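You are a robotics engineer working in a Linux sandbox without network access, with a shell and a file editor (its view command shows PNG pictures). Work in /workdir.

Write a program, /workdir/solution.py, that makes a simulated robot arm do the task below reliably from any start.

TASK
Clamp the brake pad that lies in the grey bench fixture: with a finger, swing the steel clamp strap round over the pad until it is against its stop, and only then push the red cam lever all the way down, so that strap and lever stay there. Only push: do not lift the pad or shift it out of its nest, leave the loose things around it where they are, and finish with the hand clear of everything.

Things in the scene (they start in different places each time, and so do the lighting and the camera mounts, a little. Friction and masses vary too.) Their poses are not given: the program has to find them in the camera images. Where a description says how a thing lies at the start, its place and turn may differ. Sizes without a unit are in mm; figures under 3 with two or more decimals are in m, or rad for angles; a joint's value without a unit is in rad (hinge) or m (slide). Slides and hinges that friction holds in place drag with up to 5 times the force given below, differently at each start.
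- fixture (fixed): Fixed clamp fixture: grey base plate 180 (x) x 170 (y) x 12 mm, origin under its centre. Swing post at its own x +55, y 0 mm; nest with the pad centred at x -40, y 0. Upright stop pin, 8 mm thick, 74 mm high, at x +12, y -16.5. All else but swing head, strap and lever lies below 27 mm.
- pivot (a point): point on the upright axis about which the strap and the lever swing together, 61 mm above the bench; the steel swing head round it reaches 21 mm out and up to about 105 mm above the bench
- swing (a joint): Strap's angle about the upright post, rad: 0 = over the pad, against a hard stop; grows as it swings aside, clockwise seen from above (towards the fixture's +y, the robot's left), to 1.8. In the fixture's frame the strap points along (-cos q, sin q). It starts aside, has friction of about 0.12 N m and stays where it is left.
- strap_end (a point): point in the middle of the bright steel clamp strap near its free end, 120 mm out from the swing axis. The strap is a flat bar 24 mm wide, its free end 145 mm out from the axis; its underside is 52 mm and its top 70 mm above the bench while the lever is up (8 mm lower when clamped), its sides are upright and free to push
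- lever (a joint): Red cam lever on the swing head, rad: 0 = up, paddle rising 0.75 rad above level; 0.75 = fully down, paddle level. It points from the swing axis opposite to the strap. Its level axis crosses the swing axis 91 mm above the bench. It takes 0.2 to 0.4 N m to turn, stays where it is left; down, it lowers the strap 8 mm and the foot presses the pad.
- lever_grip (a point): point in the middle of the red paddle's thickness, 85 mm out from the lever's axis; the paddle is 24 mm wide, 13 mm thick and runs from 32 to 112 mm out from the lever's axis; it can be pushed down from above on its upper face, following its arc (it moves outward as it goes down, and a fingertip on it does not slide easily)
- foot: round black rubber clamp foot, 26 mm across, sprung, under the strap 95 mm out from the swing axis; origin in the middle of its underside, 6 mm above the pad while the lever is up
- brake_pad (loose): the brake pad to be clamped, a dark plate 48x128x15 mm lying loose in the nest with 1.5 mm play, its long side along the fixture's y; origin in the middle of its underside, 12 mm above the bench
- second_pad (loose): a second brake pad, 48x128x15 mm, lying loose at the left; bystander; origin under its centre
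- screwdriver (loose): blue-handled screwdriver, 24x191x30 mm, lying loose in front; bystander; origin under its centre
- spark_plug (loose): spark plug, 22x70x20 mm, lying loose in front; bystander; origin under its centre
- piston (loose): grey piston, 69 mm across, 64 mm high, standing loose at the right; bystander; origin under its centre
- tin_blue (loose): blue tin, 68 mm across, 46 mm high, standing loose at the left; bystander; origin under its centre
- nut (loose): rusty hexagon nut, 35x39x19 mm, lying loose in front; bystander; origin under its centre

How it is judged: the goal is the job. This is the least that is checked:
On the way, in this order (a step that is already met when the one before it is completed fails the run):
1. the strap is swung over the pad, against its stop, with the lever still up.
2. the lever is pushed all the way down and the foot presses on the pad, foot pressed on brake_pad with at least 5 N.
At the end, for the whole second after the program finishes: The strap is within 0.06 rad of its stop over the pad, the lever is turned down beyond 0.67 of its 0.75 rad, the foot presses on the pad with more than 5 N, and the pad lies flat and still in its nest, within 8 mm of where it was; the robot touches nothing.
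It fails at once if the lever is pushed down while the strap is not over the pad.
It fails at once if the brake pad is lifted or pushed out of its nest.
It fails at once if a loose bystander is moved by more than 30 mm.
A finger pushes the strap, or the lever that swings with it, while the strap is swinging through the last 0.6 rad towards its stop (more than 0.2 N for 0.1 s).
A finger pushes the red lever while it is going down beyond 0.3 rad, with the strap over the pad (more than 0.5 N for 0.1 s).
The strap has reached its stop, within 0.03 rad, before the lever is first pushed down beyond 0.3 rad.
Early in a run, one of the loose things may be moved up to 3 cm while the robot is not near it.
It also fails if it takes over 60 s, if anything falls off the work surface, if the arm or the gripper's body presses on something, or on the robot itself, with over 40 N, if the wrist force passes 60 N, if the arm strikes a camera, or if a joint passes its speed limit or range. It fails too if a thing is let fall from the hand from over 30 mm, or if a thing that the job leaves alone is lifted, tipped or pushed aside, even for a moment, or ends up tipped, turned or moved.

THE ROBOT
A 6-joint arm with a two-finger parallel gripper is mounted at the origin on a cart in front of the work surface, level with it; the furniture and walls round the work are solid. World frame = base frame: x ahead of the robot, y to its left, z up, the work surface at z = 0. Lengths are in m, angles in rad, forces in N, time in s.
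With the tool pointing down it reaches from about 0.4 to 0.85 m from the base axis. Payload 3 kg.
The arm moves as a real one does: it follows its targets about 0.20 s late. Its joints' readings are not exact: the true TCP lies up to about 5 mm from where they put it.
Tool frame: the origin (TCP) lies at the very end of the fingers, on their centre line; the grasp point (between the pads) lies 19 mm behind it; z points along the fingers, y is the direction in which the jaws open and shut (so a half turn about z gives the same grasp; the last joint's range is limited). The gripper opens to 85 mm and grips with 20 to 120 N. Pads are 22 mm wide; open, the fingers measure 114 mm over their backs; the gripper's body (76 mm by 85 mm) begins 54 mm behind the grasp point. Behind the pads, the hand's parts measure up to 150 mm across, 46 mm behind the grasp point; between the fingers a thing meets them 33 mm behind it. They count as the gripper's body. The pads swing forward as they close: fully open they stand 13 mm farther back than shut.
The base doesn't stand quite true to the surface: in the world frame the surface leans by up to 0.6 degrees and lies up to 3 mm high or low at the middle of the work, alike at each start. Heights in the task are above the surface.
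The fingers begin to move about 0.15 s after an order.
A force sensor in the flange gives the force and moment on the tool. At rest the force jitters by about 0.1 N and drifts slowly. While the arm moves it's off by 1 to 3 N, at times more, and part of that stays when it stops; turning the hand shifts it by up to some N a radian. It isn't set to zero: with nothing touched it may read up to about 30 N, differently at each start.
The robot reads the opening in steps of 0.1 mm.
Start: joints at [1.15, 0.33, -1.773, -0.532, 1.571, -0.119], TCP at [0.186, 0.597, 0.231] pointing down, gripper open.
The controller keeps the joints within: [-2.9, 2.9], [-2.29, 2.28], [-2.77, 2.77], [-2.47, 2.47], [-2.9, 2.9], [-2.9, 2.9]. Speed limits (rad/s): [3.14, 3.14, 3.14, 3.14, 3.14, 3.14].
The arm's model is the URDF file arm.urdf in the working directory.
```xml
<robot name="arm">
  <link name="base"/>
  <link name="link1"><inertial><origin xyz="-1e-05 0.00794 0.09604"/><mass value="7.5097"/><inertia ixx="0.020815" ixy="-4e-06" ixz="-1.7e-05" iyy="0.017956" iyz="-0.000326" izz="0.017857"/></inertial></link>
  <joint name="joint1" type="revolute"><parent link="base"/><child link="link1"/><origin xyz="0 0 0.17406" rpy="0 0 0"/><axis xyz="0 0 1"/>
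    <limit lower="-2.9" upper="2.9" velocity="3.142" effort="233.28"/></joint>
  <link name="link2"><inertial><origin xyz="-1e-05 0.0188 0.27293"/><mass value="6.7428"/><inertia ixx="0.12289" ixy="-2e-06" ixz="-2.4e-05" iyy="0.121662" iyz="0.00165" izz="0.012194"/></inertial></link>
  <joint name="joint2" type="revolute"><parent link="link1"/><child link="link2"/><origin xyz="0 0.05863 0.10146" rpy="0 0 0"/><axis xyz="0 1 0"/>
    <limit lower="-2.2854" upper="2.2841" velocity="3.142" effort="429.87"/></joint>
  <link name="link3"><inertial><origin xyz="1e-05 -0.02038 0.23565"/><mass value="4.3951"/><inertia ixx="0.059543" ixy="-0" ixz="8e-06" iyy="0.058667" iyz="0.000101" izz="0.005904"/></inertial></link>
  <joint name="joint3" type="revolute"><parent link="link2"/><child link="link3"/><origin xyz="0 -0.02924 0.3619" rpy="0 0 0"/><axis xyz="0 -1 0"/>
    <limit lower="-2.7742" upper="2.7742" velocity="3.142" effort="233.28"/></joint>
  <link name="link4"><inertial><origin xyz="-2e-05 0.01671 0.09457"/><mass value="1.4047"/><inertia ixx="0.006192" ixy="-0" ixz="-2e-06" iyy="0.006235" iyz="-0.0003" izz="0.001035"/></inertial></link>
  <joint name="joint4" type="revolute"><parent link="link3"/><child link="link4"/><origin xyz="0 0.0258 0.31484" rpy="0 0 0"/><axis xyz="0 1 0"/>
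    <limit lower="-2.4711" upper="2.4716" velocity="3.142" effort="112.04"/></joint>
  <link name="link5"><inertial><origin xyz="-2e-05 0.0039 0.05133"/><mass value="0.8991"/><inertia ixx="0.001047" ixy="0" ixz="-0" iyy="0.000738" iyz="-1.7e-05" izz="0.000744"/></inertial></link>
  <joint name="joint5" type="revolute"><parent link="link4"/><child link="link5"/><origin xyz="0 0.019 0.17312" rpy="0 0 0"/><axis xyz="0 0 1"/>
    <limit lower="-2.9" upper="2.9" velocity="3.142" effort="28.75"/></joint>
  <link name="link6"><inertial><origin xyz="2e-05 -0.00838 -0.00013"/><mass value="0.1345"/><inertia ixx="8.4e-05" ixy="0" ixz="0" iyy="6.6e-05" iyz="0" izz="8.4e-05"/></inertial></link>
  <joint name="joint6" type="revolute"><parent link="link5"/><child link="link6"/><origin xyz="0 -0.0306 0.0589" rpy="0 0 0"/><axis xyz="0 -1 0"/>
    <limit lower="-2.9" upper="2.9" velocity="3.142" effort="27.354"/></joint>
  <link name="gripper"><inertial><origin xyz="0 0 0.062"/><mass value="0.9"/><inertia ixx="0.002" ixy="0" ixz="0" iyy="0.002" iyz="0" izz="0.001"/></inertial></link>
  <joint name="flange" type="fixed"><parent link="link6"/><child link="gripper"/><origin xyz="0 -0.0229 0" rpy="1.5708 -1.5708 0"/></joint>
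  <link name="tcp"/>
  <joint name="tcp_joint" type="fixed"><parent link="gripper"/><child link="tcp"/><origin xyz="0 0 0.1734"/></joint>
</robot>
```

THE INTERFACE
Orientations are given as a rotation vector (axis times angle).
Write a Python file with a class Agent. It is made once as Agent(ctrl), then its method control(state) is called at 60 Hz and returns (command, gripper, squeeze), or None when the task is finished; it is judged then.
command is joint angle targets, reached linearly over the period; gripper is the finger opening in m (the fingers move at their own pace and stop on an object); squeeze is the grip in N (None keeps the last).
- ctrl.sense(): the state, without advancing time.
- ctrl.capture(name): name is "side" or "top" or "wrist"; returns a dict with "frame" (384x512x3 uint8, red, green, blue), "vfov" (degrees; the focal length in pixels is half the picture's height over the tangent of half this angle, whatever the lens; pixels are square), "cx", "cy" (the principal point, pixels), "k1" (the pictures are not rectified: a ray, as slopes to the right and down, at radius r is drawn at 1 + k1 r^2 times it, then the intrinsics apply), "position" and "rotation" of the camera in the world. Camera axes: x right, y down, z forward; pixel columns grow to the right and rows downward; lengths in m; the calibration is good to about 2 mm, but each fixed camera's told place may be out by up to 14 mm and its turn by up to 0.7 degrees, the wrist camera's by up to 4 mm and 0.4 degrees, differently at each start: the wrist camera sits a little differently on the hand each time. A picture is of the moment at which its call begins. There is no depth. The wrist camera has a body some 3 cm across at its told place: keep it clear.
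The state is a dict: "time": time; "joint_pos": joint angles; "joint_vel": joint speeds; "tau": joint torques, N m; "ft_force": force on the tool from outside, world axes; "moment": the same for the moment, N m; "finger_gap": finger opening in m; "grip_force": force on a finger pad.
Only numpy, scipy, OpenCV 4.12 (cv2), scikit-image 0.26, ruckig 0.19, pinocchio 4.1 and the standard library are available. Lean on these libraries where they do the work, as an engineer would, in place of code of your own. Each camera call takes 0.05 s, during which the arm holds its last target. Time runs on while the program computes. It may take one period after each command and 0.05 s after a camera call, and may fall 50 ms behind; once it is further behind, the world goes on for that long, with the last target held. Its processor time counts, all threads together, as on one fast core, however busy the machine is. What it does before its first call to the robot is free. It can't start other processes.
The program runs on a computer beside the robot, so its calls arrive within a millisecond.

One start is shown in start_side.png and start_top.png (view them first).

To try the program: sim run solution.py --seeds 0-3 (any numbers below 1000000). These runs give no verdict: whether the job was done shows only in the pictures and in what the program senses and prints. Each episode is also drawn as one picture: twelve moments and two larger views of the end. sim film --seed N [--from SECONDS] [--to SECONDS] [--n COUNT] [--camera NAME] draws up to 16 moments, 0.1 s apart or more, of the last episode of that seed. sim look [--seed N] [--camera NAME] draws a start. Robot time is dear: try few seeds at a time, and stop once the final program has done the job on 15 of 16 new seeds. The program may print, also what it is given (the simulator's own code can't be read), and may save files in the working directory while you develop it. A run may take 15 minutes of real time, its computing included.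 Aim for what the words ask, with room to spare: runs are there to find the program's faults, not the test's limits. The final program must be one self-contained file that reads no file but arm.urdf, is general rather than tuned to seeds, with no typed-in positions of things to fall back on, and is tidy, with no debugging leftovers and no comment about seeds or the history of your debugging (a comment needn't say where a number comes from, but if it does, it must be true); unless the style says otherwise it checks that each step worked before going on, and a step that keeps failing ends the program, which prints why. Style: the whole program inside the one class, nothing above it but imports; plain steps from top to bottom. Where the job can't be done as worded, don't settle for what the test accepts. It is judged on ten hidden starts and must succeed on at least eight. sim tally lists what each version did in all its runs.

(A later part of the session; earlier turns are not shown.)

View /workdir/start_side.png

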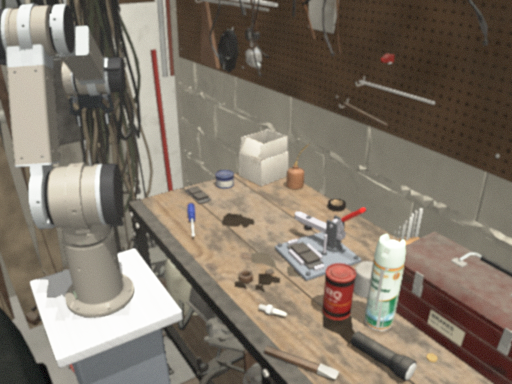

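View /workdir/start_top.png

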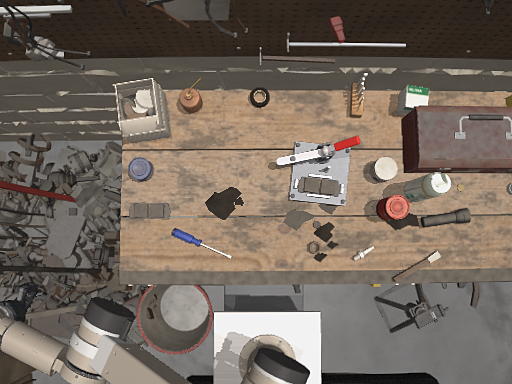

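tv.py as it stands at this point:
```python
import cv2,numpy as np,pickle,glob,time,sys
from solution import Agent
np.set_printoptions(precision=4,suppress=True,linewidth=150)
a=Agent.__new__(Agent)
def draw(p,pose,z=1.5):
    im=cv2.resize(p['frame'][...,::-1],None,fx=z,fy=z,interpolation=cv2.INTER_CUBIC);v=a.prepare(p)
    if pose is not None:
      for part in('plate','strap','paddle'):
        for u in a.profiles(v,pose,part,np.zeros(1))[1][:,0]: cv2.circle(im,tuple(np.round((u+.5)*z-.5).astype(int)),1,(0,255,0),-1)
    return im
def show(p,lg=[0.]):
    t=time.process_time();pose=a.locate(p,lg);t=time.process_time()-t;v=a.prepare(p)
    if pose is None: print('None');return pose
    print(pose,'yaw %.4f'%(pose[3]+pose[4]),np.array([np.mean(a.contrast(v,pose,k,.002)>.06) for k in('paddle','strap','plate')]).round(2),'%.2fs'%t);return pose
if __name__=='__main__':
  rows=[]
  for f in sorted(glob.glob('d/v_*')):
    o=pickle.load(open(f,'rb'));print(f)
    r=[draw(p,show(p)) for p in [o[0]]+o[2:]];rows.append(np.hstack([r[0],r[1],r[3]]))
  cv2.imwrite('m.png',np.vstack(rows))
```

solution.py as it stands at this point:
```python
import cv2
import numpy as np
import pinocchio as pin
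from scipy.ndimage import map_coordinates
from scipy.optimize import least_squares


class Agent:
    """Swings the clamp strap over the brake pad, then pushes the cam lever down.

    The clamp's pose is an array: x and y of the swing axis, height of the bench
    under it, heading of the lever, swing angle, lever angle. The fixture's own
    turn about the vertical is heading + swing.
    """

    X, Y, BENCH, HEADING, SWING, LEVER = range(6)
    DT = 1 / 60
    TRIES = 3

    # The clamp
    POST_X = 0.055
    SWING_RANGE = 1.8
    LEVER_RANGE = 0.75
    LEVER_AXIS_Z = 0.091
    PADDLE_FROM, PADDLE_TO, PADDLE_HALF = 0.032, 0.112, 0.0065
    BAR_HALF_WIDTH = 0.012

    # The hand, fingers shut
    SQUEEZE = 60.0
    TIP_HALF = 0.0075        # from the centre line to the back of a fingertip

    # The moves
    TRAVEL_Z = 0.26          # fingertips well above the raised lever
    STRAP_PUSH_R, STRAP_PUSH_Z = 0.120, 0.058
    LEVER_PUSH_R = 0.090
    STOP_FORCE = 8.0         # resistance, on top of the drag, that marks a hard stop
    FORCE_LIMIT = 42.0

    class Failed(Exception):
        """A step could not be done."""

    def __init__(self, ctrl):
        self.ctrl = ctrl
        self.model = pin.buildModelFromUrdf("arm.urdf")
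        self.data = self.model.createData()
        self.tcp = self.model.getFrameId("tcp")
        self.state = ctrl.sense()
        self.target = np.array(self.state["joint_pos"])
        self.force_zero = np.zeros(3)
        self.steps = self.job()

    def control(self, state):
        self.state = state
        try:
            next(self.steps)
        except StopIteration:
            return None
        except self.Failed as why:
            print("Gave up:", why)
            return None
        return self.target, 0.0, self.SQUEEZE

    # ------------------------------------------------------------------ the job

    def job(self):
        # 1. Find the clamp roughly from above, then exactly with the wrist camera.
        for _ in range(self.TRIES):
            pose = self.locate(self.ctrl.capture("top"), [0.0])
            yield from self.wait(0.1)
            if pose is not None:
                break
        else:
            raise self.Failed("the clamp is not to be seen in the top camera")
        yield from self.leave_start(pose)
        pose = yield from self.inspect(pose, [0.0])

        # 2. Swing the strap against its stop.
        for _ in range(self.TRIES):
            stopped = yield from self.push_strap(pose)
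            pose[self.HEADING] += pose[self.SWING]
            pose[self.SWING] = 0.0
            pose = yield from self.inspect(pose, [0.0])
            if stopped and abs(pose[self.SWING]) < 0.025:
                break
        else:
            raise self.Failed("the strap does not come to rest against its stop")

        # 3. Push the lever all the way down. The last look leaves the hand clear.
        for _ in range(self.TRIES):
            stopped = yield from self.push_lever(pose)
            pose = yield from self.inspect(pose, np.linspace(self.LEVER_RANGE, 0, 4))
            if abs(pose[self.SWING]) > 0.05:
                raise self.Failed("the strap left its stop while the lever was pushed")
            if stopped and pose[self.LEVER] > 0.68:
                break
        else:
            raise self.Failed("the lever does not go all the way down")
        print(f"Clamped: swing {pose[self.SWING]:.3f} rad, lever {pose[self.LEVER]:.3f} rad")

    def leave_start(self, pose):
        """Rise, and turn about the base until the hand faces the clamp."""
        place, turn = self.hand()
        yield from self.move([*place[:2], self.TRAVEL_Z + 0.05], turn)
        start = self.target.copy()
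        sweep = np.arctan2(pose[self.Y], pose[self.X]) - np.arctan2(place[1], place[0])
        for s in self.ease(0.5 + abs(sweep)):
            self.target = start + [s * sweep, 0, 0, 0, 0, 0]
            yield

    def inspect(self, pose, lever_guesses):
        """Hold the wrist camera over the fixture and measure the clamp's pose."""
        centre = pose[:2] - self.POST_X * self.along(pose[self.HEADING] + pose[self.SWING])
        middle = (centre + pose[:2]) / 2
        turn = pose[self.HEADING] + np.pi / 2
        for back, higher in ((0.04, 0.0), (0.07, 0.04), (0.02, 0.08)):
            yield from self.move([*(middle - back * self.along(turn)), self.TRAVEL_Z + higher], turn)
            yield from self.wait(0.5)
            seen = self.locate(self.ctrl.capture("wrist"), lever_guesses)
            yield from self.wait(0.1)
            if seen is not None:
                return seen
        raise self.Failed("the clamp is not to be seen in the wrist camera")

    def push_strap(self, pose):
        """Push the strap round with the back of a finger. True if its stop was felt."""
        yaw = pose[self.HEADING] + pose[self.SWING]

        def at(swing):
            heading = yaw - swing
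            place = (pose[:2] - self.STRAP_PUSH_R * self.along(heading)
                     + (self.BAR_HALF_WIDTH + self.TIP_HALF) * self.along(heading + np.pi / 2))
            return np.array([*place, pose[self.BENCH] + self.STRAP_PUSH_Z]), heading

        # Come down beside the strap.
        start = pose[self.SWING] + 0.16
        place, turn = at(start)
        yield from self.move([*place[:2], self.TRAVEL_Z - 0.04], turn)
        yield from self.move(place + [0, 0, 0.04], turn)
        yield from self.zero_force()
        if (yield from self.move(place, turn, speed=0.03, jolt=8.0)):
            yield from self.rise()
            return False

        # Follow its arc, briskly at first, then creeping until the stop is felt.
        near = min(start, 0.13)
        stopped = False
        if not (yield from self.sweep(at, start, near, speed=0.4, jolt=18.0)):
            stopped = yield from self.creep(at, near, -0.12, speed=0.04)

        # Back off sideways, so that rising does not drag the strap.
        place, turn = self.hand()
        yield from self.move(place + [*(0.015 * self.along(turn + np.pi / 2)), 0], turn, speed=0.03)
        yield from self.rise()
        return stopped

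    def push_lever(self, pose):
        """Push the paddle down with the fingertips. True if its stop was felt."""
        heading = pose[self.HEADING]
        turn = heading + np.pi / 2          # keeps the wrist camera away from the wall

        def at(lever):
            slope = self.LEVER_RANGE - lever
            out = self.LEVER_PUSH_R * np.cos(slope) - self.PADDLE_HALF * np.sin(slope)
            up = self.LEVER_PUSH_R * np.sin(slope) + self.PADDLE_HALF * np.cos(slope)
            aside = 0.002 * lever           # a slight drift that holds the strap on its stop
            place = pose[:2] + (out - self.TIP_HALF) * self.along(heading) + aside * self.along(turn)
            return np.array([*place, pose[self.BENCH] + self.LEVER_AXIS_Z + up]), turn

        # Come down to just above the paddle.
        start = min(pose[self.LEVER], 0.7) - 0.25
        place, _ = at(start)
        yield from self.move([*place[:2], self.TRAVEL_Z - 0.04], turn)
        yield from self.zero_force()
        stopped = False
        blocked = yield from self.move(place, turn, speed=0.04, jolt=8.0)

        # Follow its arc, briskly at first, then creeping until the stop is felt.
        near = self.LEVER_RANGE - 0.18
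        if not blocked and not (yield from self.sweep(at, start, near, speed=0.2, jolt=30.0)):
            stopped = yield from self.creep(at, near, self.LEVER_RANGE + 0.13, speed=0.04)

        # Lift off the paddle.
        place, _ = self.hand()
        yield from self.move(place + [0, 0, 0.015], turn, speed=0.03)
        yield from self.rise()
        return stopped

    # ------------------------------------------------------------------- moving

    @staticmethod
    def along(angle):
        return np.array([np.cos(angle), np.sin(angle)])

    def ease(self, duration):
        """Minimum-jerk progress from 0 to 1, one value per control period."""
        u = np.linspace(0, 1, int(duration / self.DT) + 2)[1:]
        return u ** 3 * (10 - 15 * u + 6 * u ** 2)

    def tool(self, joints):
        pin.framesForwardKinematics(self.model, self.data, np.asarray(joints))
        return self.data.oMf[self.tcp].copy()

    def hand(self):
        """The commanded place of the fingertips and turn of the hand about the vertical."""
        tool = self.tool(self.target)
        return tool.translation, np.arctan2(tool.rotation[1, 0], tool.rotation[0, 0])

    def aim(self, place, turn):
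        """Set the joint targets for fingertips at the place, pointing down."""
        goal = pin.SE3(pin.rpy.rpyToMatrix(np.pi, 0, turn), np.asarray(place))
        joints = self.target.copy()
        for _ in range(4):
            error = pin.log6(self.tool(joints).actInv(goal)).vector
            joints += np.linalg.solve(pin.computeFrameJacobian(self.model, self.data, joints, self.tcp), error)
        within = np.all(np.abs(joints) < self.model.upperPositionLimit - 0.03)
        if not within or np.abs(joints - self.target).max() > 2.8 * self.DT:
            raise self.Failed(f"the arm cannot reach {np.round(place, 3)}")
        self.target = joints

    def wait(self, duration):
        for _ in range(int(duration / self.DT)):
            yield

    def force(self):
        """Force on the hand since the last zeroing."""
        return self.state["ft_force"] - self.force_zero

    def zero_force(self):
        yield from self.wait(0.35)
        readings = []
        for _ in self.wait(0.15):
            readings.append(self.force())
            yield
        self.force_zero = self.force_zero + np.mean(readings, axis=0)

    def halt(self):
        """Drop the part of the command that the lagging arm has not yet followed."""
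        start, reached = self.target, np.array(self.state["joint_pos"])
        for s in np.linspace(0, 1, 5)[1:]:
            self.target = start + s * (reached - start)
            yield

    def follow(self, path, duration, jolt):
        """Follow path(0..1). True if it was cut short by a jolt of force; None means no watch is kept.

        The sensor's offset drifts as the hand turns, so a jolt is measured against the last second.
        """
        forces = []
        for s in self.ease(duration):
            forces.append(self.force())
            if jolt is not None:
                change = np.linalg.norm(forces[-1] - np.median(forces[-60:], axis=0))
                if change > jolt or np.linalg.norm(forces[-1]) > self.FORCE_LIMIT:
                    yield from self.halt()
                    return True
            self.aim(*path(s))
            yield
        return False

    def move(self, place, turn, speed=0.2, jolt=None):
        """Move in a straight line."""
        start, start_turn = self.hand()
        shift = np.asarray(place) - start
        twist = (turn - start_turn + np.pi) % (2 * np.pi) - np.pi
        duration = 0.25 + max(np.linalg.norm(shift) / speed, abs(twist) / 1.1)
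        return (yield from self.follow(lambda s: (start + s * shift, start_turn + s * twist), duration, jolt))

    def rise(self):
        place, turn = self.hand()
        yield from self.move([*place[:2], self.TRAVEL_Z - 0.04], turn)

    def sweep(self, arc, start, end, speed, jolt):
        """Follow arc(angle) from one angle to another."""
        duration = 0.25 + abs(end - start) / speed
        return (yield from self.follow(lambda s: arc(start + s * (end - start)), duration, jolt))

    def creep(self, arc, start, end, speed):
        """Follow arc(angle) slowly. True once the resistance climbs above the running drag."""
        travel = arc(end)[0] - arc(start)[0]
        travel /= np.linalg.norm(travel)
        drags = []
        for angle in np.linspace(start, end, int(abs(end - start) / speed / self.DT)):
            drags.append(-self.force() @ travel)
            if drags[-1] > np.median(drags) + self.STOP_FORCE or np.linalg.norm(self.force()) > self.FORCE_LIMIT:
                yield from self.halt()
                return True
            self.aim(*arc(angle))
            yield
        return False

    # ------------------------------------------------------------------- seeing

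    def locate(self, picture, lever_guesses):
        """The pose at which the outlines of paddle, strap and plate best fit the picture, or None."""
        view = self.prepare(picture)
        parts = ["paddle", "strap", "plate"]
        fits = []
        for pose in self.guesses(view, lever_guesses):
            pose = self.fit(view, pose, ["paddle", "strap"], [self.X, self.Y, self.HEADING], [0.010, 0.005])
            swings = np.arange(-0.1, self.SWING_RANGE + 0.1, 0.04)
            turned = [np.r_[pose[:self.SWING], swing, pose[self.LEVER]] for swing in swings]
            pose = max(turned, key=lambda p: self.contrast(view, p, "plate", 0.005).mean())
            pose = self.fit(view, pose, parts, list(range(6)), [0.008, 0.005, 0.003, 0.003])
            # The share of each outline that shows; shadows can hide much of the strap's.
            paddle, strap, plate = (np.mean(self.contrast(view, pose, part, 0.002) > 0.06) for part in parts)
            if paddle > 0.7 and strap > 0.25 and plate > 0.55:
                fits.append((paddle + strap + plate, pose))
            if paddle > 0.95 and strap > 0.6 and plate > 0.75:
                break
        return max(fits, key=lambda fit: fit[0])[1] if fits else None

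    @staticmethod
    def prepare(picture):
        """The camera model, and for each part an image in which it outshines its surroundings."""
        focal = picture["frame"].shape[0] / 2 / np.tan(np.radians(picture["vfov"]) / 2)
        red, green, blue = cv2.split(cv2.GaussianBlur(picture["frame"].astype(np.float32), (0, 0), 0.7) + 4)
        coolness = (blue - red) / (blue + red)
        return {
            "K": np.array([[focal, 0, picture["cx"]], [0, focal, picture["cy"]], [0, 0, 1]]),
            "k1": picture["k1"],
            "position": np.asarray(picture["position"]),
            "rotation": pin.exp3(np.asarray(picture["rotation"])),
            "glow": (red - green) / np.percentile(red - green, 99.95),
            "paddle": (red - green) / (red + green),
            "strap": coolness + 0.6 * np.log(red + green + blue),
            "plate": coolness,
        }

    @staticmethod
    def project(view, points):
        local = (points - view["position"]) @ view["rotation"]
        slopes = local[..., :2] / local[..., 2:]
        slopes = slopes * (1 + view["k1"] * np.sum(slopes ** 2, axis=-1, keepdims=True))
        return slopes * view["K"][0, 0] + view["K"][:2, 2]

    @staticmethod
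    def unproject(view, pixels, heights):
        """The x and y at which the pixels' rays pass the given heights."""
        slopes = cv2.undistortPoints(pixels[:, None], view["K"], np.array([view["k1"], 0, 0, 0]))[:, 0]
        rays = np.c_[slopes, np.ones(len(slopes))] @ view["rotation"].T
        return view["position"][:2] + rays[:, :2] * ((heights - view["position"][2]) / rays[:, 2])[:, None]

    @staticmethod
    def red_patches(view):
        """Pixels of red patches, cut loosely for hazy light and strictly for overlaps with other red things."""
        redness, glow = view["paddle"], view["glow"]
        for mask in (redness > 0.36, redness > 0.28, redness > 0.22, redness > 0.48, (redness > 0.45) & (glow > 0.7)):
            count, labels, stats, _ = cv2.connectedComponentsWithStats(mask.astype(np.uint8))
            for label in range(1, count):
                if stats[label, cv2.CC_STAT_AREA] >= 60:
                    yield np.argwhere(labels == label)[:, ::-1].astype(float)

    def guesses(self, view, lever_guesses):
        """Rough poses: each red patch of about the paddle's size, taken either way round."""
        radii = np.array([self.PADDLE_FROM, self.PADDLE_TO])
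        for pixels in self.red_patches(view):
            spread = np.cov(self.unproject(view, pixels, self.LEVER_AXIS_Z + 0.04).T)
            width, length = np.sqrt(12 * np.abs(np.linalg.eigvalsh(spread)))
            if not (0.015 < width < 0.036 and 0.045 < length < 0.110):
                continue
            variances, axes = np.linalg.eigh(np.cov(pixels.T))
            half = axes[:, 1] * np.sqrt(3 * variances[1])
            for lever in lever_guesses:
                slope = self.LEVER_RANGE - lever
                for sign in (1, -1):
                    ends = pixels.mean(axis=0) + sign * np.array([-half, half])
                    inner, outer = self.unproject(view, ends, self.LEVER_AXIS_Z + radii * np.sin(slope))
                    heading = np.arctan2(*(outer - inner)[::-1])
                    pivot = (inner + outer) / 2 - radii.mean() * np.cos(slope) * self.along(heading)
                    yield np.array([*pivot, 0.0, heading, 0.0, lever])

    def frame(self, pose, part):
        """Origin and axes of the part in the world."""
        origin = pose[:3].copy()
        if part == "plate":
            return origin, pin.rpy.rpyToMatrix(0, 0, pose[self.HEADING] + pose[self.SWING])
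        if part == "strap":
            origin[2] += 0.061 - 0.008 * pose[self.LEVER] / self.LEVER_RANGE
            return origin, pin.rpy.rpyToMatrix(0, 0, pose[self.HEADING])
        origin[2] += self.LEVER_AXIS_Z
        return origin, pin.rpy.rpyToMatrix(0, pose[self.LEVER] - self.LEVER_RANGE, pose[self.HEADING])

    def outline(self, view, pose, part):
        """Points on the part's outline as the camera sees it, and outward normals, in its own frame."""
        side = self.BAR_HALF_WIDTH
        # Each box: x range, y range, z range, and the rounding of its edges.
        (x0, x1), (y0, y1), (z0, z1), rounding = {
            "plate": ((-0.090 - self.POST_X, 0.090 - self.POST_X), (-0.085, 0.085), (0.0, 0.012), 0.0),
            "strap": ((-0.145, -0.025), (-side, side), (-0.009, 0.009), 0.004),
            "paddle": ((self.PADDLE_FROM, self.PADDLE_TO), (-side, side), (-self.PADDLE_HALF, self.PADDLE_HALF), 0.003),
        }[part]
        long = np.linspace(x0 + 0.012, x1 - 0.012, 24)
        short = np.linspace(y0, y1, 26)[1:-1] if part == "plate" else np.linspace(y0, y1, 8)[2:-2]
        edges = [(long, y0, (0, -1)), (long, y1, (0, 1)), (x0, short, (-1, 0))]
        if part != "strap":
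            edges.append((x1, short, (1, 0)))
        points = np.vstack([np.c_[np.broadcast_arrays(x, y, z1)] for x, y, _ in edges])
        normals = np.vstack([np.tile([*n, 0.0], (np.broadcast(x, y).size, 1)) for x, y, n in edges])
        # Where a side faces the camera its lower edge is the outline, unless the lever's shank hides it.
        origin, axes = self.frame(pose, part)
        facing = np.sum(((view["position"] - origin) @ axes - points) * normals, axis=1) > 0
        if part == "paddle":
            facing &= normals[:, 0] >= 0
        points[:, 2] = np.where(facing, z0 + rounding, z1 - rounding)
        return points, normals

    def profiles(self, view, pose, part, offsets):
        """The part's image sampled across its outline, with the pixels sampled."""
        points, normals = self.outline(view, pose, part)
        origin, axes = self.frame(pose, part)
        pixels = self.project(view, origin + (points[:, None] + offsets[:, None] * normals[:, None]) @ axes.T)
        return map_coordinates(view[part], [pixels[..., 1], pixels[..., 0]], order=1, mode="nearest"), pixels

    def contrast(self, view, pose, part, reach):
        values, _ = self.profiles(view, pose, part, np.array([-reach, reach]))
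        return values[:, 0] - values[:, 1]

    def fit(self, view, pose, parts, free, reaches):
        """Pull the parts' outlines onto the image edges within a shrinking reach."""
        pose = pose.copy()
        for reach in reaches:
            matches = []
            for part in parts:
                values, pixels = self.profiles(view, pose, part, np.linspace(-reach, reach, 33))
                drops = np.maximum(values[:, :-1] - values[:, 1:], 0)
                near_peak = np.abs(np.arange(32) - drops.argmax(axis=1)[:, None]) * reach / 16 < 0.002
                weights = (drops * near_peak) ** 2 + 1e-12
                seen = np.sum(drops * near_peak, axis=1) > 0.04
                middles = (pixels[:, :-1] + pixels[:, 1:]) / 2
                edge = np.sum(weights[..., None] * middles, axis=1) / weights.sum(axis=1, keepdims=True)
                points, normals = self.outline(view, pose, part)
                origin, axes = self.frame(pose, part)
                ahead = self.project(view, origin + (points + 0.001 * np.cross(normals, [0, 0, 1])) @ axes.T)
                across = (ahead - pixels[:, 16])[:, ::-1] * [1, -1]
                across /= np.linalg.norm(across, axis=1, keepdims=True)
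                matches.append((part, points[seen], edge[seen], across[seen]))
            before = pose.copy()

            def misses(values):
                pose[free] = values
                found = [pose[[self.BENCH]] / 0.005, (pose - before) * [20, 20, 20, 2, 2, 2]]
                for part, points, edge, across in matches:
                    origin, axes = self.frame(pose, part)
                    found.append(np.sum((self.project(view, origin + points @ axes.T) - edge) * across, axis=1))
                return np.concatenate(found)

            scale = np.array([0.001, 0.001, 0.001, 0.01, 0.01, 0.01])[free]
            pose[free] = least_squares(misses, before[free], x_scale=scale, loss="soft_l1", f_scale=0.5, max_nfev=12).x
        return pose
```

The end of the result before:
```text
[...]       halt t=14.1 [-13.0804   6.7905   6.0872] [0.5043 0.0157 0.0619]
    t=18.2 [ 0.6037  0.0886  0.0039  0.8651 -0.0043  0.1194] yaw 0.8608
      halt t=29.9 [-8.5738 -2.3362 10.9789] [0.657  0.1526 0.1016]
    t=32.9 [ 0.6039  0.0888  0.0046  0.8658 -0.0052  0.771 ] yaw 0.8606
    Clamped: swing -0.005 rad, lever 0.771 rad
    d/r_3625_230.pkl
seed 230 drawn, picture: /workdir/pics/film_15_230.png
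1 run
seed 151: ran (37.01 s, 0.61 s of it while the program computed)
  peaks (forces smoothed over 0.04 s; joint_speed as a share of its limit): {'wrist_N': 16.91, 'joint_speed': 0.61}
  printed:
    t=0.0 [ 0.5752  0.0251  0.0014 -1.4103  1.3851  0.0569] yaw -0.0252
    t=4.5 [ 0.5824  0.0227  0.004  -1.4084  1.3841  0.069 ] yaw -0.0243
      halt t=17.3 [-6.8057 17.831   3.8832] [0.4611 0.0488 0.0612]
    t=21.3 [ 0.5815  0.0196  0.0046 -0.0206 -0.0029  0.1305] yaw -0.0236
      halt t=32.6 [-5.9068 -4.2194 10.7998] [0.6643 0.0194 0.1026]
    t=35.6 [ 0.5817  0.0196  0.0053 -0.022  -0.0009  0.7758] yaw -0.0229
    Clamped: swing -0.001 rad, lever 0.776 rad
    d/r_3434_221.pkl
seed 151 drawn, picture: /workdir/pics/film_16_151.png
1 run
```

```bash
cd /workdir; cp dbg.py probe.py; cat >> probe.py <<'E'
    def shots(self,pose):
        h=pose[3]
        for lat,al in ((0.0,0.0),(-.085,0.0)):
            yield from self.move([*(pose[:2]+lat*self.along(h+np.pi/2)+al*self.along(h)),.23],h+np.pi/2)
            yield from self.wait(.5)
            self.locate(self.ctrl.capture("wrist"),[0.])
            yield from self.wait(.1)
    def job(self):
        pose = self.locate(self.ctrl.capture("top"),[0.])
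        yield from self.leave_start(pose)
        pose = yield from self.inspect(pose, [0.0])
        yield from self.shots(pose)
        yield from self.push_strap(pose)
        pose[3]+=pose[4];pose[4]=0
        pose = yield from self.inspect(pose, [0.0])
        yield from self.shots(pose)
E
sed -i "s#d/r_#d/s_#" probe.py; sim run probe.py --seeds 0; python -c "
import pickle,cv2,numpy as np
P=pickle.load(open('d/s_3719_404.pkl','rb'))[1]
g=lambda i:cv2.resize(P[i][0]['frame'][...,::-1],None,fx=2,fy=2,interpolation=cv2.INTER_CUBIC)
from tv import *
out=[]
for i,j in((2,5),(3,6)):
  c=[a.project(a.prepare(P[k][0]),np.r_[P[k][2][:2],.1]) for k in (i,j)]
  A,B=[cv2.resize(cv2.getRectSubPix(P[k][0]['frame'],(340,110),(u[0]+20,u[1])),None,fx=2.8,fy=2.8,interpolation=cv2.INTER_CUBIC)[...,::-1] for k,u in zip((i,j),c)]
  out.append(np.vstack([A,B,A//2+B//2]))
cv2.imwrite('m.png',np.hstack(out))"
```

View /workdir/m.png

```text
seed 0: ran (25.6 s, 1.12 s of it while the program computed)
  peaks (forces smoothed over 0.04 s; joint_speed as a share of its limit): {'wrist_N': 13.47, 'joint_speed': 0.64}
  printed:
    t=0.0 [ 0.554  -0.1085  0.0076 -1.4534  0.9863  0.0396] yaw -0.4671
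    t=4.2 [ 0.548  -0.1087  0.0044 -1.4361  0.9779  0.0553] yaw -0.4582
    t=5.4 [ 0.5477 -0.1089  0.0047 -1.4256  0.9671  0.0456] yaw -0.4585
    t=7.1 [ 0.5481 -0.1087  0.004  -1.4377  0.9812  0.0702] yaw -0.4564
      halt t=16.9 [14.3263 15.7049 -3.4946] [ 0.4534 -0.0322  0.0625]
    t=21.0 [ 0.5494 -0.1104  0.0045 -0.4512 -0.0033  0.1176] yaw -0.4545
    t=22.2 [ 0.5496 -0.1105  0.0045 -0.4491 -0.0081  0.075 ] yaw -0.4572
    t=23.6 [ 0.5499 -0.1098  0.0047 -0.4502 -0.0004  0.0571] yaw -0.4506
    d/s_3719_404.pkl
seed 0 drawn, picture: /workdir/pics/film_17_0.png
1 run
```

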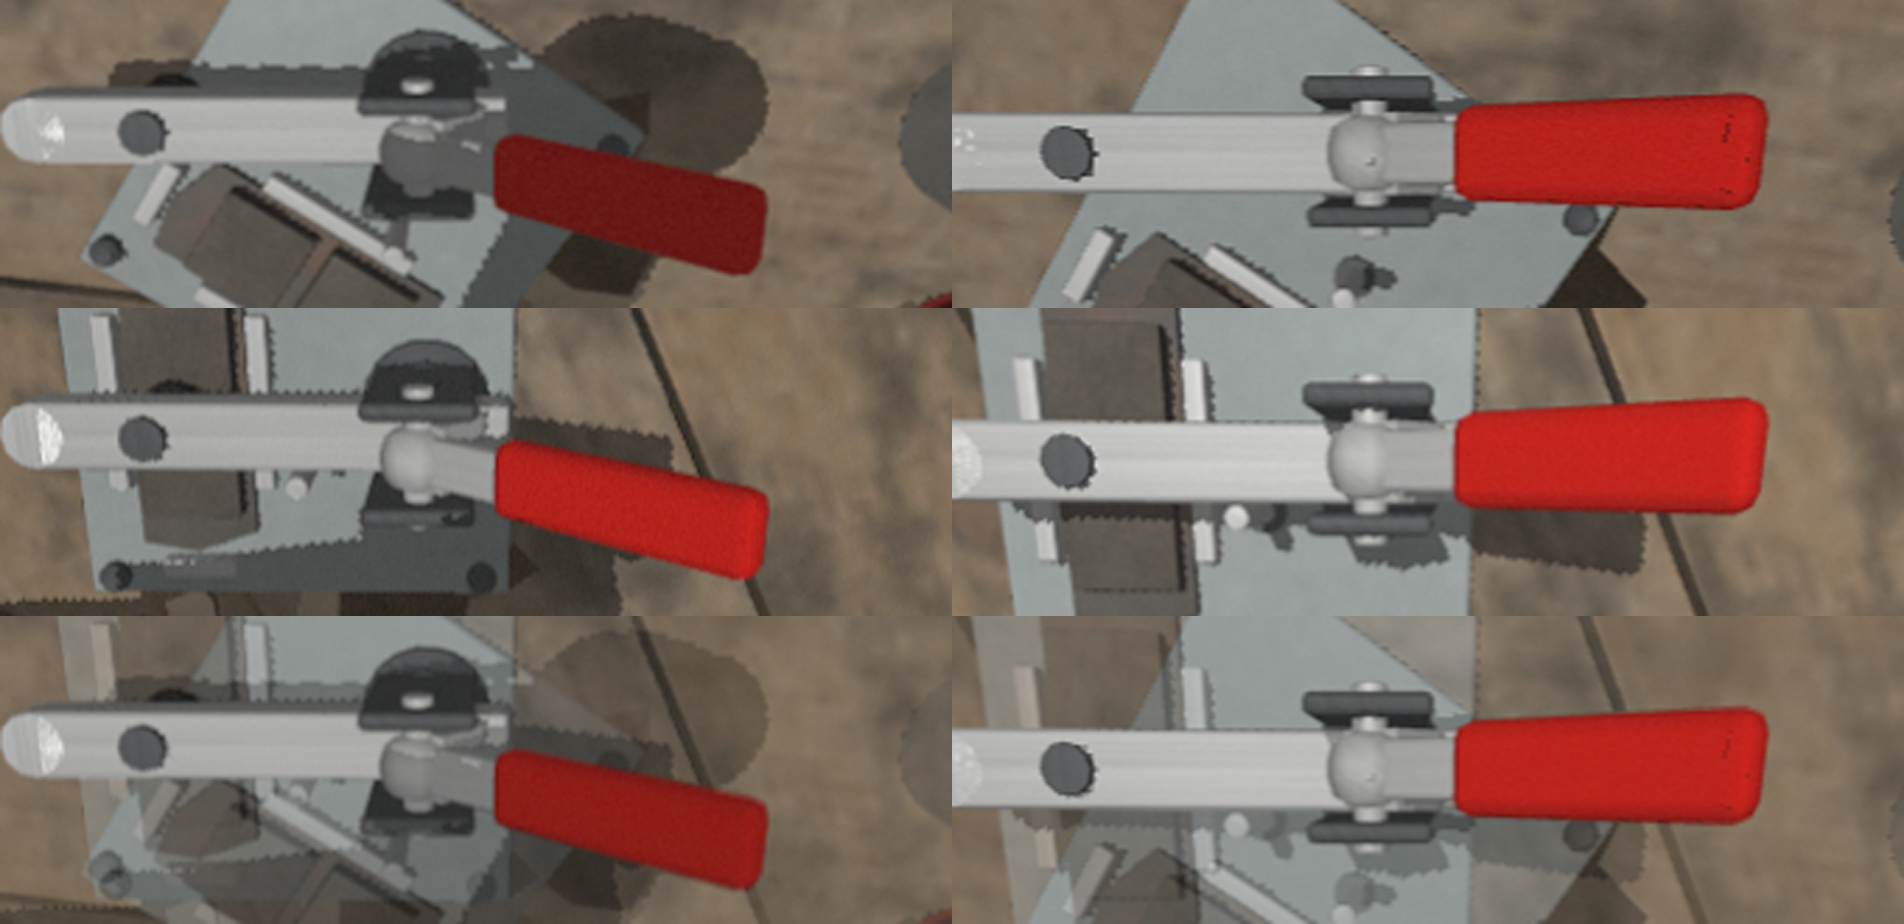

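```bash
cd /workdir; python - <<'E'
s=open('solution.py').read()
s=s.replace('''            "glow": (red - green) / np.percentile(red - green, 99.95),
''','')
s=s.replace('''            "plate": coolness,
''','''            "plate": coolness,
            "glow": (red - green) / np.percentile(red - green, 99.95),    # 1 for the brightest red in view
''')
s=s.replace("the rounding of its edges.","the allowance for its rounded edges.")
open('solution.py','w').write(s)
E
cat solution.py; sim run solution.py --seeds 5000-5007
```

```text
import cv2
import numpy as np
import pinocchio as pin
from scipy.ndimage import map_coordinates
from scipy.optimize import least_squares


class Agent:
    """Swings the clamp strap over the brake pad, then pushes the cam lever down.

    The clamp's pose is an array: x and y of the swing axis, height of the bench
    under it, heading of the lever, swing angle, lever angle. The fixture's own
    turn about the vertical is heading + swing.
    """

    X, Y, BENCH, HEADING, SWING, LEVER = range(6)
    DT = 1 / 60
    TRIES = 3

    # The clamp
    POST_X = 0.055
    SWING_RANGE = 1.8
    LEVER_RANGE = 0.75
    LEVER_AXIS_Z = 0.091
    PADDLE_FROM, PADDLE_TO, PADDLE_HALF = 0.032, 0.112, 0.0065
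    BAR_HALF_WIDTH = 0.012

    # The hand, fingers shut
    SQUEEZE = 60.0
    TIP_HALF = 0.0075        # from the centre line to the back of a fingertip

    # The moves
    TRAVEL_Z = 0.26          # fingertips well above the raised lever
    STRAP_PUSH_R, STRAP_PUSH_Z = 0.120, 0.058
    LEVER_PUSH_R = 0.090
    STOP_FORCE = 8.0         # resistance, on top of the drag, that marks a hard stop
    FORCE_LIMIT = 42.0

    class Failed(Exception):
        """A step could not be done."""

    def __init__(self, ctrl):
        self.ctrl = ctrl
        self.model = pin.buildModelFromUrdf("arm.urdf")
        self.data = self.model.createData()
        self.tcp = self.model.getFrameId("tcp")
        self.state = ctrl.sense()
        self.target = np.array(self.state["joint_pos"])
        self.force_zero = np.zeros(3)
        self.steps = self.job()

    def control(self, state):
        self.state = state
        try:
            next(self.steps)
        except StopIteration:
            return None
        except self.Failed as why:
            print("Gave up:", why)
            return None
        return self.target, 0.0, self.SQUEEZE

    # ------------------------------------------------------------------ the job

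    def job(self):
        # 1. Find the clamp roughly from above, then exactly with the wrist camera.
        for _ in range(self.TRIES):
            pose = self.locate(self.ctrl.capture("top"), [0.0])
            yield from self.wait(0.1)
            if pose is not None:
                break
        else:
            raise self.Failed("the clamp is not to be seen in the top camera")
        yield from self.leave_start(pose)
        pose = yield from self.inspect(pose, [0.0])

        # 2. Swing the strap against its stop.
        for _ in range(self.TRIES):
            stopped = yield from self.push_strap(pose)
            pose[self.HEADING] += pose[self.SWING]
            pose[self.SWING] = 0.0
            pose = yield from self.inspect(pose, [0.0])
            if stopped and abs(pose[self.SWING]) < 0.025:
                break
        else:
            raise self.Failed("the strap does not come to rest against its stop")

        # 3. Push the lever all the way down. The last look leaves the hand clear.
        for _ in range(self.TRIES):
            stopped = yield from self.push_lever(pose)
            pose = yield from self.inspect(pose, np.linspace(self.LEVER_RANGE, 0, 4))
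            if abs(pose[self.SWING]) > 0.05:
                raise self.Failed("the strap left its stop while the lever was pushed")
            if stopped and pose[self.LEVER] > 0.68:
                break
        else:
            raise self.Failed("the lever does not go all the way down")
        print(f"Clamped: swing {pose[self.SWING]:.3f} rad, lever {pose[self.LEVER]:.3f} rad")

    def leave_start(self, pose):
        """Rise, and turn about the base until the hand faces the clamp."""
        place, turn = self.hand()
        yield from self.move([*place[:2], self.TRAVEL_Z + 0.05], turn)
        start = self.target.copy()
        sweep = np.arctan2(pose[self.Y], pose[self.X]) - np.arctan2(place[1], place[0])
        for s in self.ease(0.5 + abs(sweep)):
            self.target = start + [s * sweep, 0, 0, 0, 0, 0]
            yield

    def inspect(self, pose, lever_guesses):
        """Hold the wrist camera over the fixture and measure the clamp's pose."""
        centre = pose[:2] - self.POST_X * self.along(pose[self.HEADING] + pose[self.SWING])
        middle = (centre + pose[:2]) / 2
        turn = pose[self.HEADING] + np.pi / 2
        for back, higher in ((0.04, 0.0), (0.07, 0.04), (0.02, 0.08)):
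            yield from self.move([*(middle - back * self.along(turn)), self.TRAVEL_Z + higher], turn)
            yield from self.wait(0.5)
            seen = self.locate(self.ctrl.capture("wrist"), lever_guesses)
            yield from self.wait(0.1)
            if seen is not None:
                return seen
        raise self.Failed("the clamp is not to be seen in the wrist camera")

    def push_strap(self, pose):
        """Push the strap round with the back of a finger. True if its stop was felt."""
        yaw = pose[self.HEADING] + pose[self.SWING]

        def at(swing):
            heading = yaw - swing
            place = (pose[:2] - self.STRAP_PUSH_R * self.along(heading)
                     + (self.BAR_HALF_WIDTH + self.TIP_HALF) * self.along(heading + np.pi / 2))
            return np.array([*place, pose[self.BENCH] + self.STRAP_PUSH_Z]), heading

        # Come down beside the strap.
        start = pose[self.SWING] + 0.16
        place, turn = at(start)
        yield from self.move([*place[:2], self.TRAVEL_Z - 0.04], turn)
        yield from self.move(place + [0, 0, 0.04], turn)
        yield from self.zero_force()
        if (yield from self.move(place, turn, speed=0.03, jolt=8.0)):
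            yield from self.rise()
            return False

        # Follow its arc, briskly at first, then creeping until the stop is felt.
        near = min(start, 0.13)
        stopped = False
        if not (yield from self.sweep(at, start, near, speed=0.4, jolt=18.0)):
            stopped = yield from self.creep(at, near, -0.12, speed=0.04)

        # Back off sideways, so that rising does not drag the strap.
        place, turn = self.hand()
        yield from self.move(place + [*(0.015 * self.along(turn + np.pi / 2)), 0], turn, speed=0.03)
        yield from self.rise()
        return stopped

    def push_lever(self, pose):
        """Push the paddle down with the fingertips. True if its stop was felt."""
        heading = pose[self.HEADING]
        turn = heading + np.pi / 2          # keeps the wrist camera away from the wall

        def at(lever):
            slope = self.LEVER_RANGE - lever
            out = self.LEVER_PUSH_R * np.cos(slope) - self.PADDLE_HALF * np.sin(slope)
            up = self.LEVER_PUSH_R * np.sin(slope) + self.PADDLE_HALF * np.cos(slope)
            aside = 0.002 * lever           # a slight drift that holds the strap on its stop
            place = pose[:2] + (out - self.TIP_HALF) * self.along(heading) + aside * self.along(turn)
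            return np.array([*place, pose[self.BENCH] + self.LEVER_AXIS_Z + up]), turn

        # Come down to just above the paddle.
        start = min(pose[self.LEVER], 0.7) - 0.25
        place, _ = at(start)
        yield from self.move([*place[:2], self.TRAVEL_Z - 0.04], turn)
        yield from self.zero_force()
        stopped = False
        blocked = yield from self.move(place, turn, speed=0.04, jolt=8.0)

        # Follow its arc, briskly at first, then creeping until the stop is felt.
        near = self.LEVER_RANGE - 0.18
        if not blocked and not (yield from self.sweep(at, start, near, speed=0.2, jolt=30.0)):
            stopped = yield from self.creep(at, near, self.LEVER_RANGE + 0.13, speed=0.04)

        # Lift off the paddle.
        place, _ = self.hand()
        yield from self.move(place + [0, 0, 0.015], turn, speed=0.03)
        yield from self.rise()
        return stopped

    # ------------------------------------------------------------------- moving

    @staticmethod
    def along(angle):
        return np.array([np.cos(angle), np.sin(angle)])

    def ease(self, duration):
        """Minimum-jerk progress from 0 to 1, one value per control period."""
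        u = np.linspace(0, 1, int(duration / self.DT) + 2)[1:]
        return u ** 3 * (10 - 15 * u + 6 * u ** 2)

    def tool(self, joints):
        pin.framesForwardKinematics(self.model, self.data, np.asarray(joints))
        return self.data.oMf[self.tcp].copy()

    def hand(self):
        """The commanded place of the fingertips and turn of the hand about the vertical."""
        tool = self.tool(self.target)
        return tool.translation, np.arctan2(tool.rotation[1, 0], tool.rotation[0, 0])

    def aim(self, place, turn):
        """Set the joint targets for fingertips at the place, pointing down."""
        goal = pin.SE3(pin.rpy.rpyToMatrix(np.pi, 0, turn), np.asarray(place))
        joints = self.target.copy()
        for _ in range(4):
            error = pin.log6(self.tool(joints).actInv(goal)).vector
            joints += np.linalg.solve(pin.computeFrameJacobian(self.model, self.data, joints, self.tcp), error)
        within = np.all(np.abs(joints) < self.model.upperPositionLimit - 0.03)
        if not within or np.abs(joints - self.target).max() > 2.8 * self.DT:
            raise self.Failed(f"the arm cannot reach {np.round(place, 3)}")
        self.target = joints

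    def wait(self, duration):
        for _ in range(int(duration / self.DT)):
            yield

    def force(self):
        """Force on the hand since the last zeroing."""
        return self.state["ft_force"] - self.force_zero

    def zero_force(self):
        yield from self.wait(0.35)
        readings = []
        for _ in self.wait(0.15):
            readings.append(self.force())
            yield
        self.force_zero = self.force_zero + np.mean(readings, axis=0)

    def halt(self):
        """Drop the part of the command that the lagging arm has not yet followed."""
        start, reached = self.target, np.array(self.state["joint_pos"])
        for s in np.linspace(0, 1, 5)[1:]:
            self.target = start + s * (reached - start)
            yield

    def follow(self, path, duration, jolt):
        """Follow path(0..1). True if it was cut short by a jolt of force; None means no watch is kept.

        The sensor's offset drifts as the hand turns, so a jolt is measured against the last second.
        """
        forces = []
        for s in self.ease(duration):
            forces.append(self.force())
            if jolt is not None:
                change = np.linalg.norm(forces[-1] - np.median(forces[-60:], axis=0))
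                if change > jolt or np.linalg.norm(forces[-1]) > self.FORCE_LIMIT:
                    yield from self.halt()
                    return True
            self.aim(*path(s))
            yield
        return False

    def move(self, place, turn, speed=0.2, jolt=None):
        """Move in a straight line."""
        start, start_turn = self.hand()
        shift = np.asarray(place) - start
        twist = (turn - start_turn + np.pi) % (2 * np.pi) - np.pi
        duration = 0.25 + max(np.linalg.norm(shift) / speed, abs(twist) / 1.1)
        return (yield from self.follow(lambda s: (start + s * shift, start_turn + s * twist), duration, jolt))

    def rise(self):
        place, turn = self.hand()
        yield from self.move([*place[:2], self.TRAVEL_Z - 0.04], turn)

    def sweep(self, arc, start, end, speed, jolt):
        """Follow arc(angle) from one angle to another."""
        duration = 0.25 + abs(end - start) / speed
        return (yield from self.follow(lambda s: arc(start + s * (end - start)), duration, jolt))

    def creep(self, arc, start, end, speed):
        """Follow arc(angle) slowly. True once the resistance climbs above the running drag."""
        travel = arc(end)[0] - arc(start)[0]
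        travel /= np.linalg.norm(travel)
        drags = []
        for angle in np.linspace(start, end, int(abs(end - start) / speed / self.DT)):
            drags.append(-self.force() @ travel)
            if drags[-1] > np.median(drags) + self.STOP_FORCE or np.linalg.norm(self.force()) > self.FORCE_LIMIT:
                yield from self.halt()
                return True
            self.aim(*arc(angle))
            yield
        return False

    # ------------------------------------------------------------------- seeing

    def locate(self, picture, lever_guesses):
        """The pose at which the outlines of paddle, strap and plate best fit the picture, or None."""
        view = self.prepare(picture)
        parts = ["paddle", "strap", "plate"]
        fits = []
        for pose in self.guesses(view, lever_guesses):
            pose = self.fit(view, pose, ["paddle", "strap"], [self.X, self.Y, self.HEADING], [0.010, 0.005])
            swings = np.arange(-0.1, self.SWING_RANGE + 0.1, 0.04)
            turned = [np.r_[pose[:self.SWING], swing, pose[self.LEVER]] for swing in swings]
            pose = max(turned, key=lambda p: self.contrast(view, p, "plate", 0.005).mean())
            pose = self.fit(view, pose, parts, list(range(6)), [0.008, 0.005, 0.003, 0.003])
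            # The share of each outline that shows; shadows can hide much of the strap's.
            paddle, strap, plate = (np.mean(self.contrast(view, pose, part, 0.002) > 0.06) for part in parts)
            if paddle > 0.7 and strap > 0.25 and plate > 0.55:
                fits.append((paddle + strap + plate, pose))
            if paddle > 0.95 and strap > 0.6 and plate > 0.75:
                break
        return max(fits, key=lambda fit: fit[0])[1] if fits else None

    @staticmethod
    def prepare(picture):
        """The camera model, and for each part an image in which it outshines its surroundings."""
        focal = picture["frame"].shape[0] / 2 / np.tan(np.radians(picture["vfov"]) / 2)
        red, green, blue = cv2.split(cv2.GaussianBlur(picture["frame"].astype(np.float32), (0, 0), 0.7) + 4)
        coolness = (blue - red) / (blue + red)
        return {
            "K": np.array([[focal, 0, picture["cx"]], [0, focal, picture["cy"]], [0, 0, 1]]),
            "k1": picture["k1"],
            "position": np.asarray(picture["position"]),
            "rotation": pin.exp3(np.asarray(picture["rotation"])),
            "paddle": (red - green) / (red + green),
            "strap": coolness + 0.6 * np.log(red + green + blue),
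            "plate": coolness,
            "glow": (red - green) / np.percentile(red - green, 99.95),    # 1 for the brightest red in view
        }

    @staticmethod
    def project(view, points):
        local = (points - view["position"]) @ view["rotation"]
        slopes = local[..., :2] / local[..., 2:]
        slopes = slopes * (1 + view["k1"] * np.sum(slopes ** 2, axis=-1, keepdims=True))
        return slopes * view["K"][0, 0] + view["K"][:2, 2]

    @staticmethod
    def unproject(view, pixels, heights):
        """The x and y at which the pixels' rays pass the given heights."""
        slopes = cv2.undistortPoints(pixels[:, None], view["K"], np.array([view["k1"], 0, 0, 0]))[:, 0]
        rays = np.c_[slopes, np.ones(len(slopes))] @ view["rotation"].T
        return view["position"][:2] + rays[:, :2] * ((heights - view["position"][2]) / rays[:, 2])[:, None]

    @staticmethod
    def red_patches(view):
        """Pixels of red patches, cut loosely for hazy light and strictly for overlaps with other red things."""
        redness, glow = view["paddle"], view["glow"]
        for mask in (redness > 0.36, redness > 0.28, redness > 0.22, redness > 0.48, (redness > 0.45) & (glow > 0.7)):
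            count, labels, stats, _ = cv2.connectedComponentsWithStats(mask.astype(np.uint8))
            for label in range(1, count):
                if stats[label, cv2.CC_STAT_AREA] >= 60:
                    yield np.argwhere(labels == label)[:, ::-1].astype(float)

    def guesses(self, view, lever_guesses):
        """Rough poses: each red patch of about the paddle's size, taken either way round."""
        radii = np.array([self.PADDLE_FROM, self.PADDLE_TO])
        for pixels in self.red_patches(view):
            spread = np.cov(self.unproject(view, pixels, self.LEVER_AXIS_Z + 0.04).T)
            width, length = np.sqrt(12 * np.abs(np.linalg.eigvalsh(spread)))
            if not (0.015 < width < 0.036 and 0.045 < length < 0.110):
                continue
            variances, axes = np.linalg.eigh(np.cov(pixels.T))
            half = axes[:, 1] * np.sqrt(3 * variances[1])
            for lever in lever_guesses:
                slope = self.LEVER_RANGE - lever
                for sign in (1, -1):
                    ends = pixels.mean(axis=0) + sign * np.array([-half, half])
                    inner, outer = self.unproject(view, ends, self.LEVER_AXIS_Z + radii * np.sin(slope))
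                    heading = np.arctan2(*(outer - inner)[::-1])
                    pivot = (inner + outer) / 2 - radii.mean() * np.cos(slope) * self.along(heading)
                    yield np.array([*pivot, 0.0, heading, 0.0, lever])

    def frame(self, pose, part):
        """Origin and axes of the part in the world."""
        origin = pose[:3].copy()
        if part == "plate":
            return origin, pin.rpy.rpyToMatrix(0, 0, pose[self.HEADING] + pose[self.SWING])
        if part == "strap":
            origin[2] += 0.061 - 0.008 * pose[self.LEVER] / self.LEVER_RANGE
            return origin, pin.rpy.rpyToMatrix(0, 0, pose[self.HEADING])
        origin[2] += self.LEVER_AXIS_Z
        return origin, pin.rpy.rpyToMatrix(0, pose[self.LEVER] - self.LEVER_RANGE, pose[self.HEADING])

    def outline(self, view, pose, part):
        """Points on the part's outline as the camera sees it, and outward normals, in its own frame."""
        side = self.BAR_HALF_WIDTH
        # Each box: x range, y range, z range, and the allowance for its rounded edges.
        (x0, x1), (y0, y1), (z0, z1), rounding = {
            "plate": ((-0.090 - self.POST_X, 0.090 - self.POST_X), (-0.085, 0.085), (0.0, 0.012), 0.0),
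            "strap": ((-0.145, -0.025), (-side, side), (-0.009, 0.009), 0.004),
            "paddle": ((self.PADDLE_FROM, self.PADDLE_TO), (-side, side), (-self.PADDLE_HALF, self.PADDLE_HALF), 0.003),
        }[part]
        long = np.linspace(x0 + 0.012, x1 - 0.012, 24)
        short = np.linspace(y0, y1, 26)[1:-1] if part == "plate" else np.linspace(y0, y1, 8)[2:-2]
        edges = [(long, y0, (0, -1)), (long, y1, (0, 1)), (x0, short, (-1, 0))]
        if part != "strap":
            edges.append((x1, short, (1, 0)))
        points = np.vstack([np.c_[np.broadcast_arrays(x, y, z1)] for x, y, _ in edges])
        normals = np.vstack([np.tile([*n, 0.0], (np.broadcast(x, y).size, 1)) for x, y, n in edges])
        # Where a side faces the camera its lower edge is the outline, unless the lever's shank hides it.
        origin, axes = self.frame(pose, part)
        facing = np.sum(((view["position"] - origin) @ axes - points) * normals, axis=1) > 0
        if part == "paddle":
            facing &= normals[:, 0] >= 0
        points[:, 2] = np.where(facing, z0 + rounding, z1 - rounding)
        return points, normals

    def profiles(self, view, pose, part, offsets):
        """The part's image sampled across its outline, with the pixels sampled."""
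        points, normals = self.outline(view, pose, part)
        origin, axes = self.frame(pose, part)
        pixels = self.project(view, origin + (points[:, None] + offsets[:, None] * normals[:, None]) @ axes.T)
        return map_coordinates(view[part], [pixels[..., 1], pixels[..., 0]], order=1, mode="nearest"), pixels

    def contrast(self, view, pose, part, reach):
        values, _ = self.profiles(view, pose, part, np.array([-reach, reach]))
        return values[:, 0] - values[:, 1]

    def fit(self, view, pose, parts, free, reaches):
        """Pull the parts' outlines onto the image edges within a shrinking reach."""
        pose = pose.copy()
        for reach in reaches:
            matches = []
            for part in parts:
                values, pixels = self.profiles(view, pose, part, np.linspace(-reach, reach, 33))
                drops = np.maximum(values[:, :-1] - values[:, 1:], 0)
                near_peak = np.abs(np.arange(32) - drops.argmax(axis=1)[:, None]) * reach / 16 < 0.002
                weights = (drops * near_peak) ** 2 + 1e-12
                seen = np.sum(drops * near_peak, axis=1) > 0.04
                middles = (pixels[:, :-1] + pixels[:, 1:]) / 2
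                edge = np.sum(weights[..., None] * middles, axis=1) / weights.sum(axis=1, keepdims=True)
                points, normals = self.outline(view, pose, part)
                origin, axes = self.frame(pose, part)
                ahead = self.project(view, origin + (points + 0.001 * np.cross(normals, [0, 0, 1])) @ axes.T)
                across = (ahead - pixels[:, 16])[:, ::-1] * [1, -1]
                across /= np.linalg.norm(across, axis=1, keepdims=True)
                matches.append((part, points[seen], edge[seen], across[seen]))
            before = pose.copy()

            def misses(values):
                pose[free] = values
                found = [pose[[self.BENCH]] / 0.005, (pose - before) * [20, 20, 20, 2, 2, 2]]
                for part, points, edge, across in matches:
                    origin, axes = self.frame(pose, part)
                    found.append(np.sum((self.project(view, origin + points @ axes.T) - edge) * across, axis=1))
                return np.concatenate(found)

            scale = np.array([0.001, 0.001, 0.001, 0.01, 0.01, 0.01])[free]
            pose[free] = least_squares(misses, before[free], x_scale=scale, loss="soft_l1", f_scale=0.5, max_nfev=12).x
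        return pose
seed 5000: ran (32.75 s)
  peaks (forces smoothed over 0.04 s; joint_speed as a share of its limit): {'wrist_N': 15.66, 'joint_speed': 0.61}
  printed:
    Clamped: swing -0.003 rad, lever 0.764 rad
seed 5001: ran (33.45 s, 0.1 s of it while the program computed)
  peaks (forces smoothed over 0.04 s; joint_speed as a share of its limit): {'wrist_N': 16.91, 'joint_speed': 0.61}
  printed:
    Clamped: swing -0.004 rad, lever 0.777 rad
seed 5002: ran (31.97 s, 0.05 s of it while the program computed)
  peaks (forces smoothed over 0.04 s; joint_speed as a share of its limit): {'wrist_N': 37.06, 'joint_speed': 0.59}
  printed:
    Clamped: swing -0.005 rad, lever 0.763 rad
seed 5003: ran (34.23 s, 0.44 s of it while the program computed)
  peaks (forces smoothed over 0.04 s; joint_speed as a share of its limit): {'wrist_N': 16.61, 'joint_speed': 0.64}
  printed:
    Clamped: swing -0.006 rad, lever 0.771 rad
seed 5004: ran (36.4 s)
  peaks (forces smoothed over 0.04 s; joint_speed as a share of its limit): {'wrist_N': 18.96, 'joint_speed': 0.63}
  printed:
    Clamped: swing 0.001 rad, lever 0.782 rad
seed 5005: ran (34.07 s, 0.05 s of it while the program computed)
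  peaks (forces smoothed over 0.04 s; joint_speed as a share of its limit): {'wrist_N': 14.96, 'joint_speed': 0.63}
  printed:
    Clamped: swing -0.003 rad, lever 0.774 rad
seed 5006: ran (33.77 s, 0.1 s of it while the program computed)
  peaks (forces smoothed over 0.04 s; joint_speed as a share of its limit): {'wrist_N': 17.01, 'joint_speed': 0.63}
  printed:
    Clamped: swing -0.006 rad, lever 0.767 rad
seed 5007: ran (35.42 s, 0.15 s of it while the program computed)
  peaks (forces smoothed over 0.04 s; joint_speed as a share of its limit): {'wrist_N': 17.42, 'joint_speed': 0.64}
  printed:
    Clamped: swing -0.005 rad, lever 0.776 rad
seed 5000 drawn, picture: /workdir/pics/film_25_5000.png
seed 5001 drawn, picture: /workdir/pics/film_25_5001.png
seed 5002 drawn, picture: /workdir/pics/film_25_5002.png
seed 5003 drawn, picture: /workdir/pics/film_25_5003.png
seed 5004 drawn, picture: /workdir/pics/film_25_5004.png
seed 5005 drawn, picture: /workdir/pics/film_25_5005.png
seed 5006 drawn, picture: /workdir/pics/film_25_5006.png
seed 5007 drawn, picture: /workdir/pics/film_25_5007.png
8 run
```

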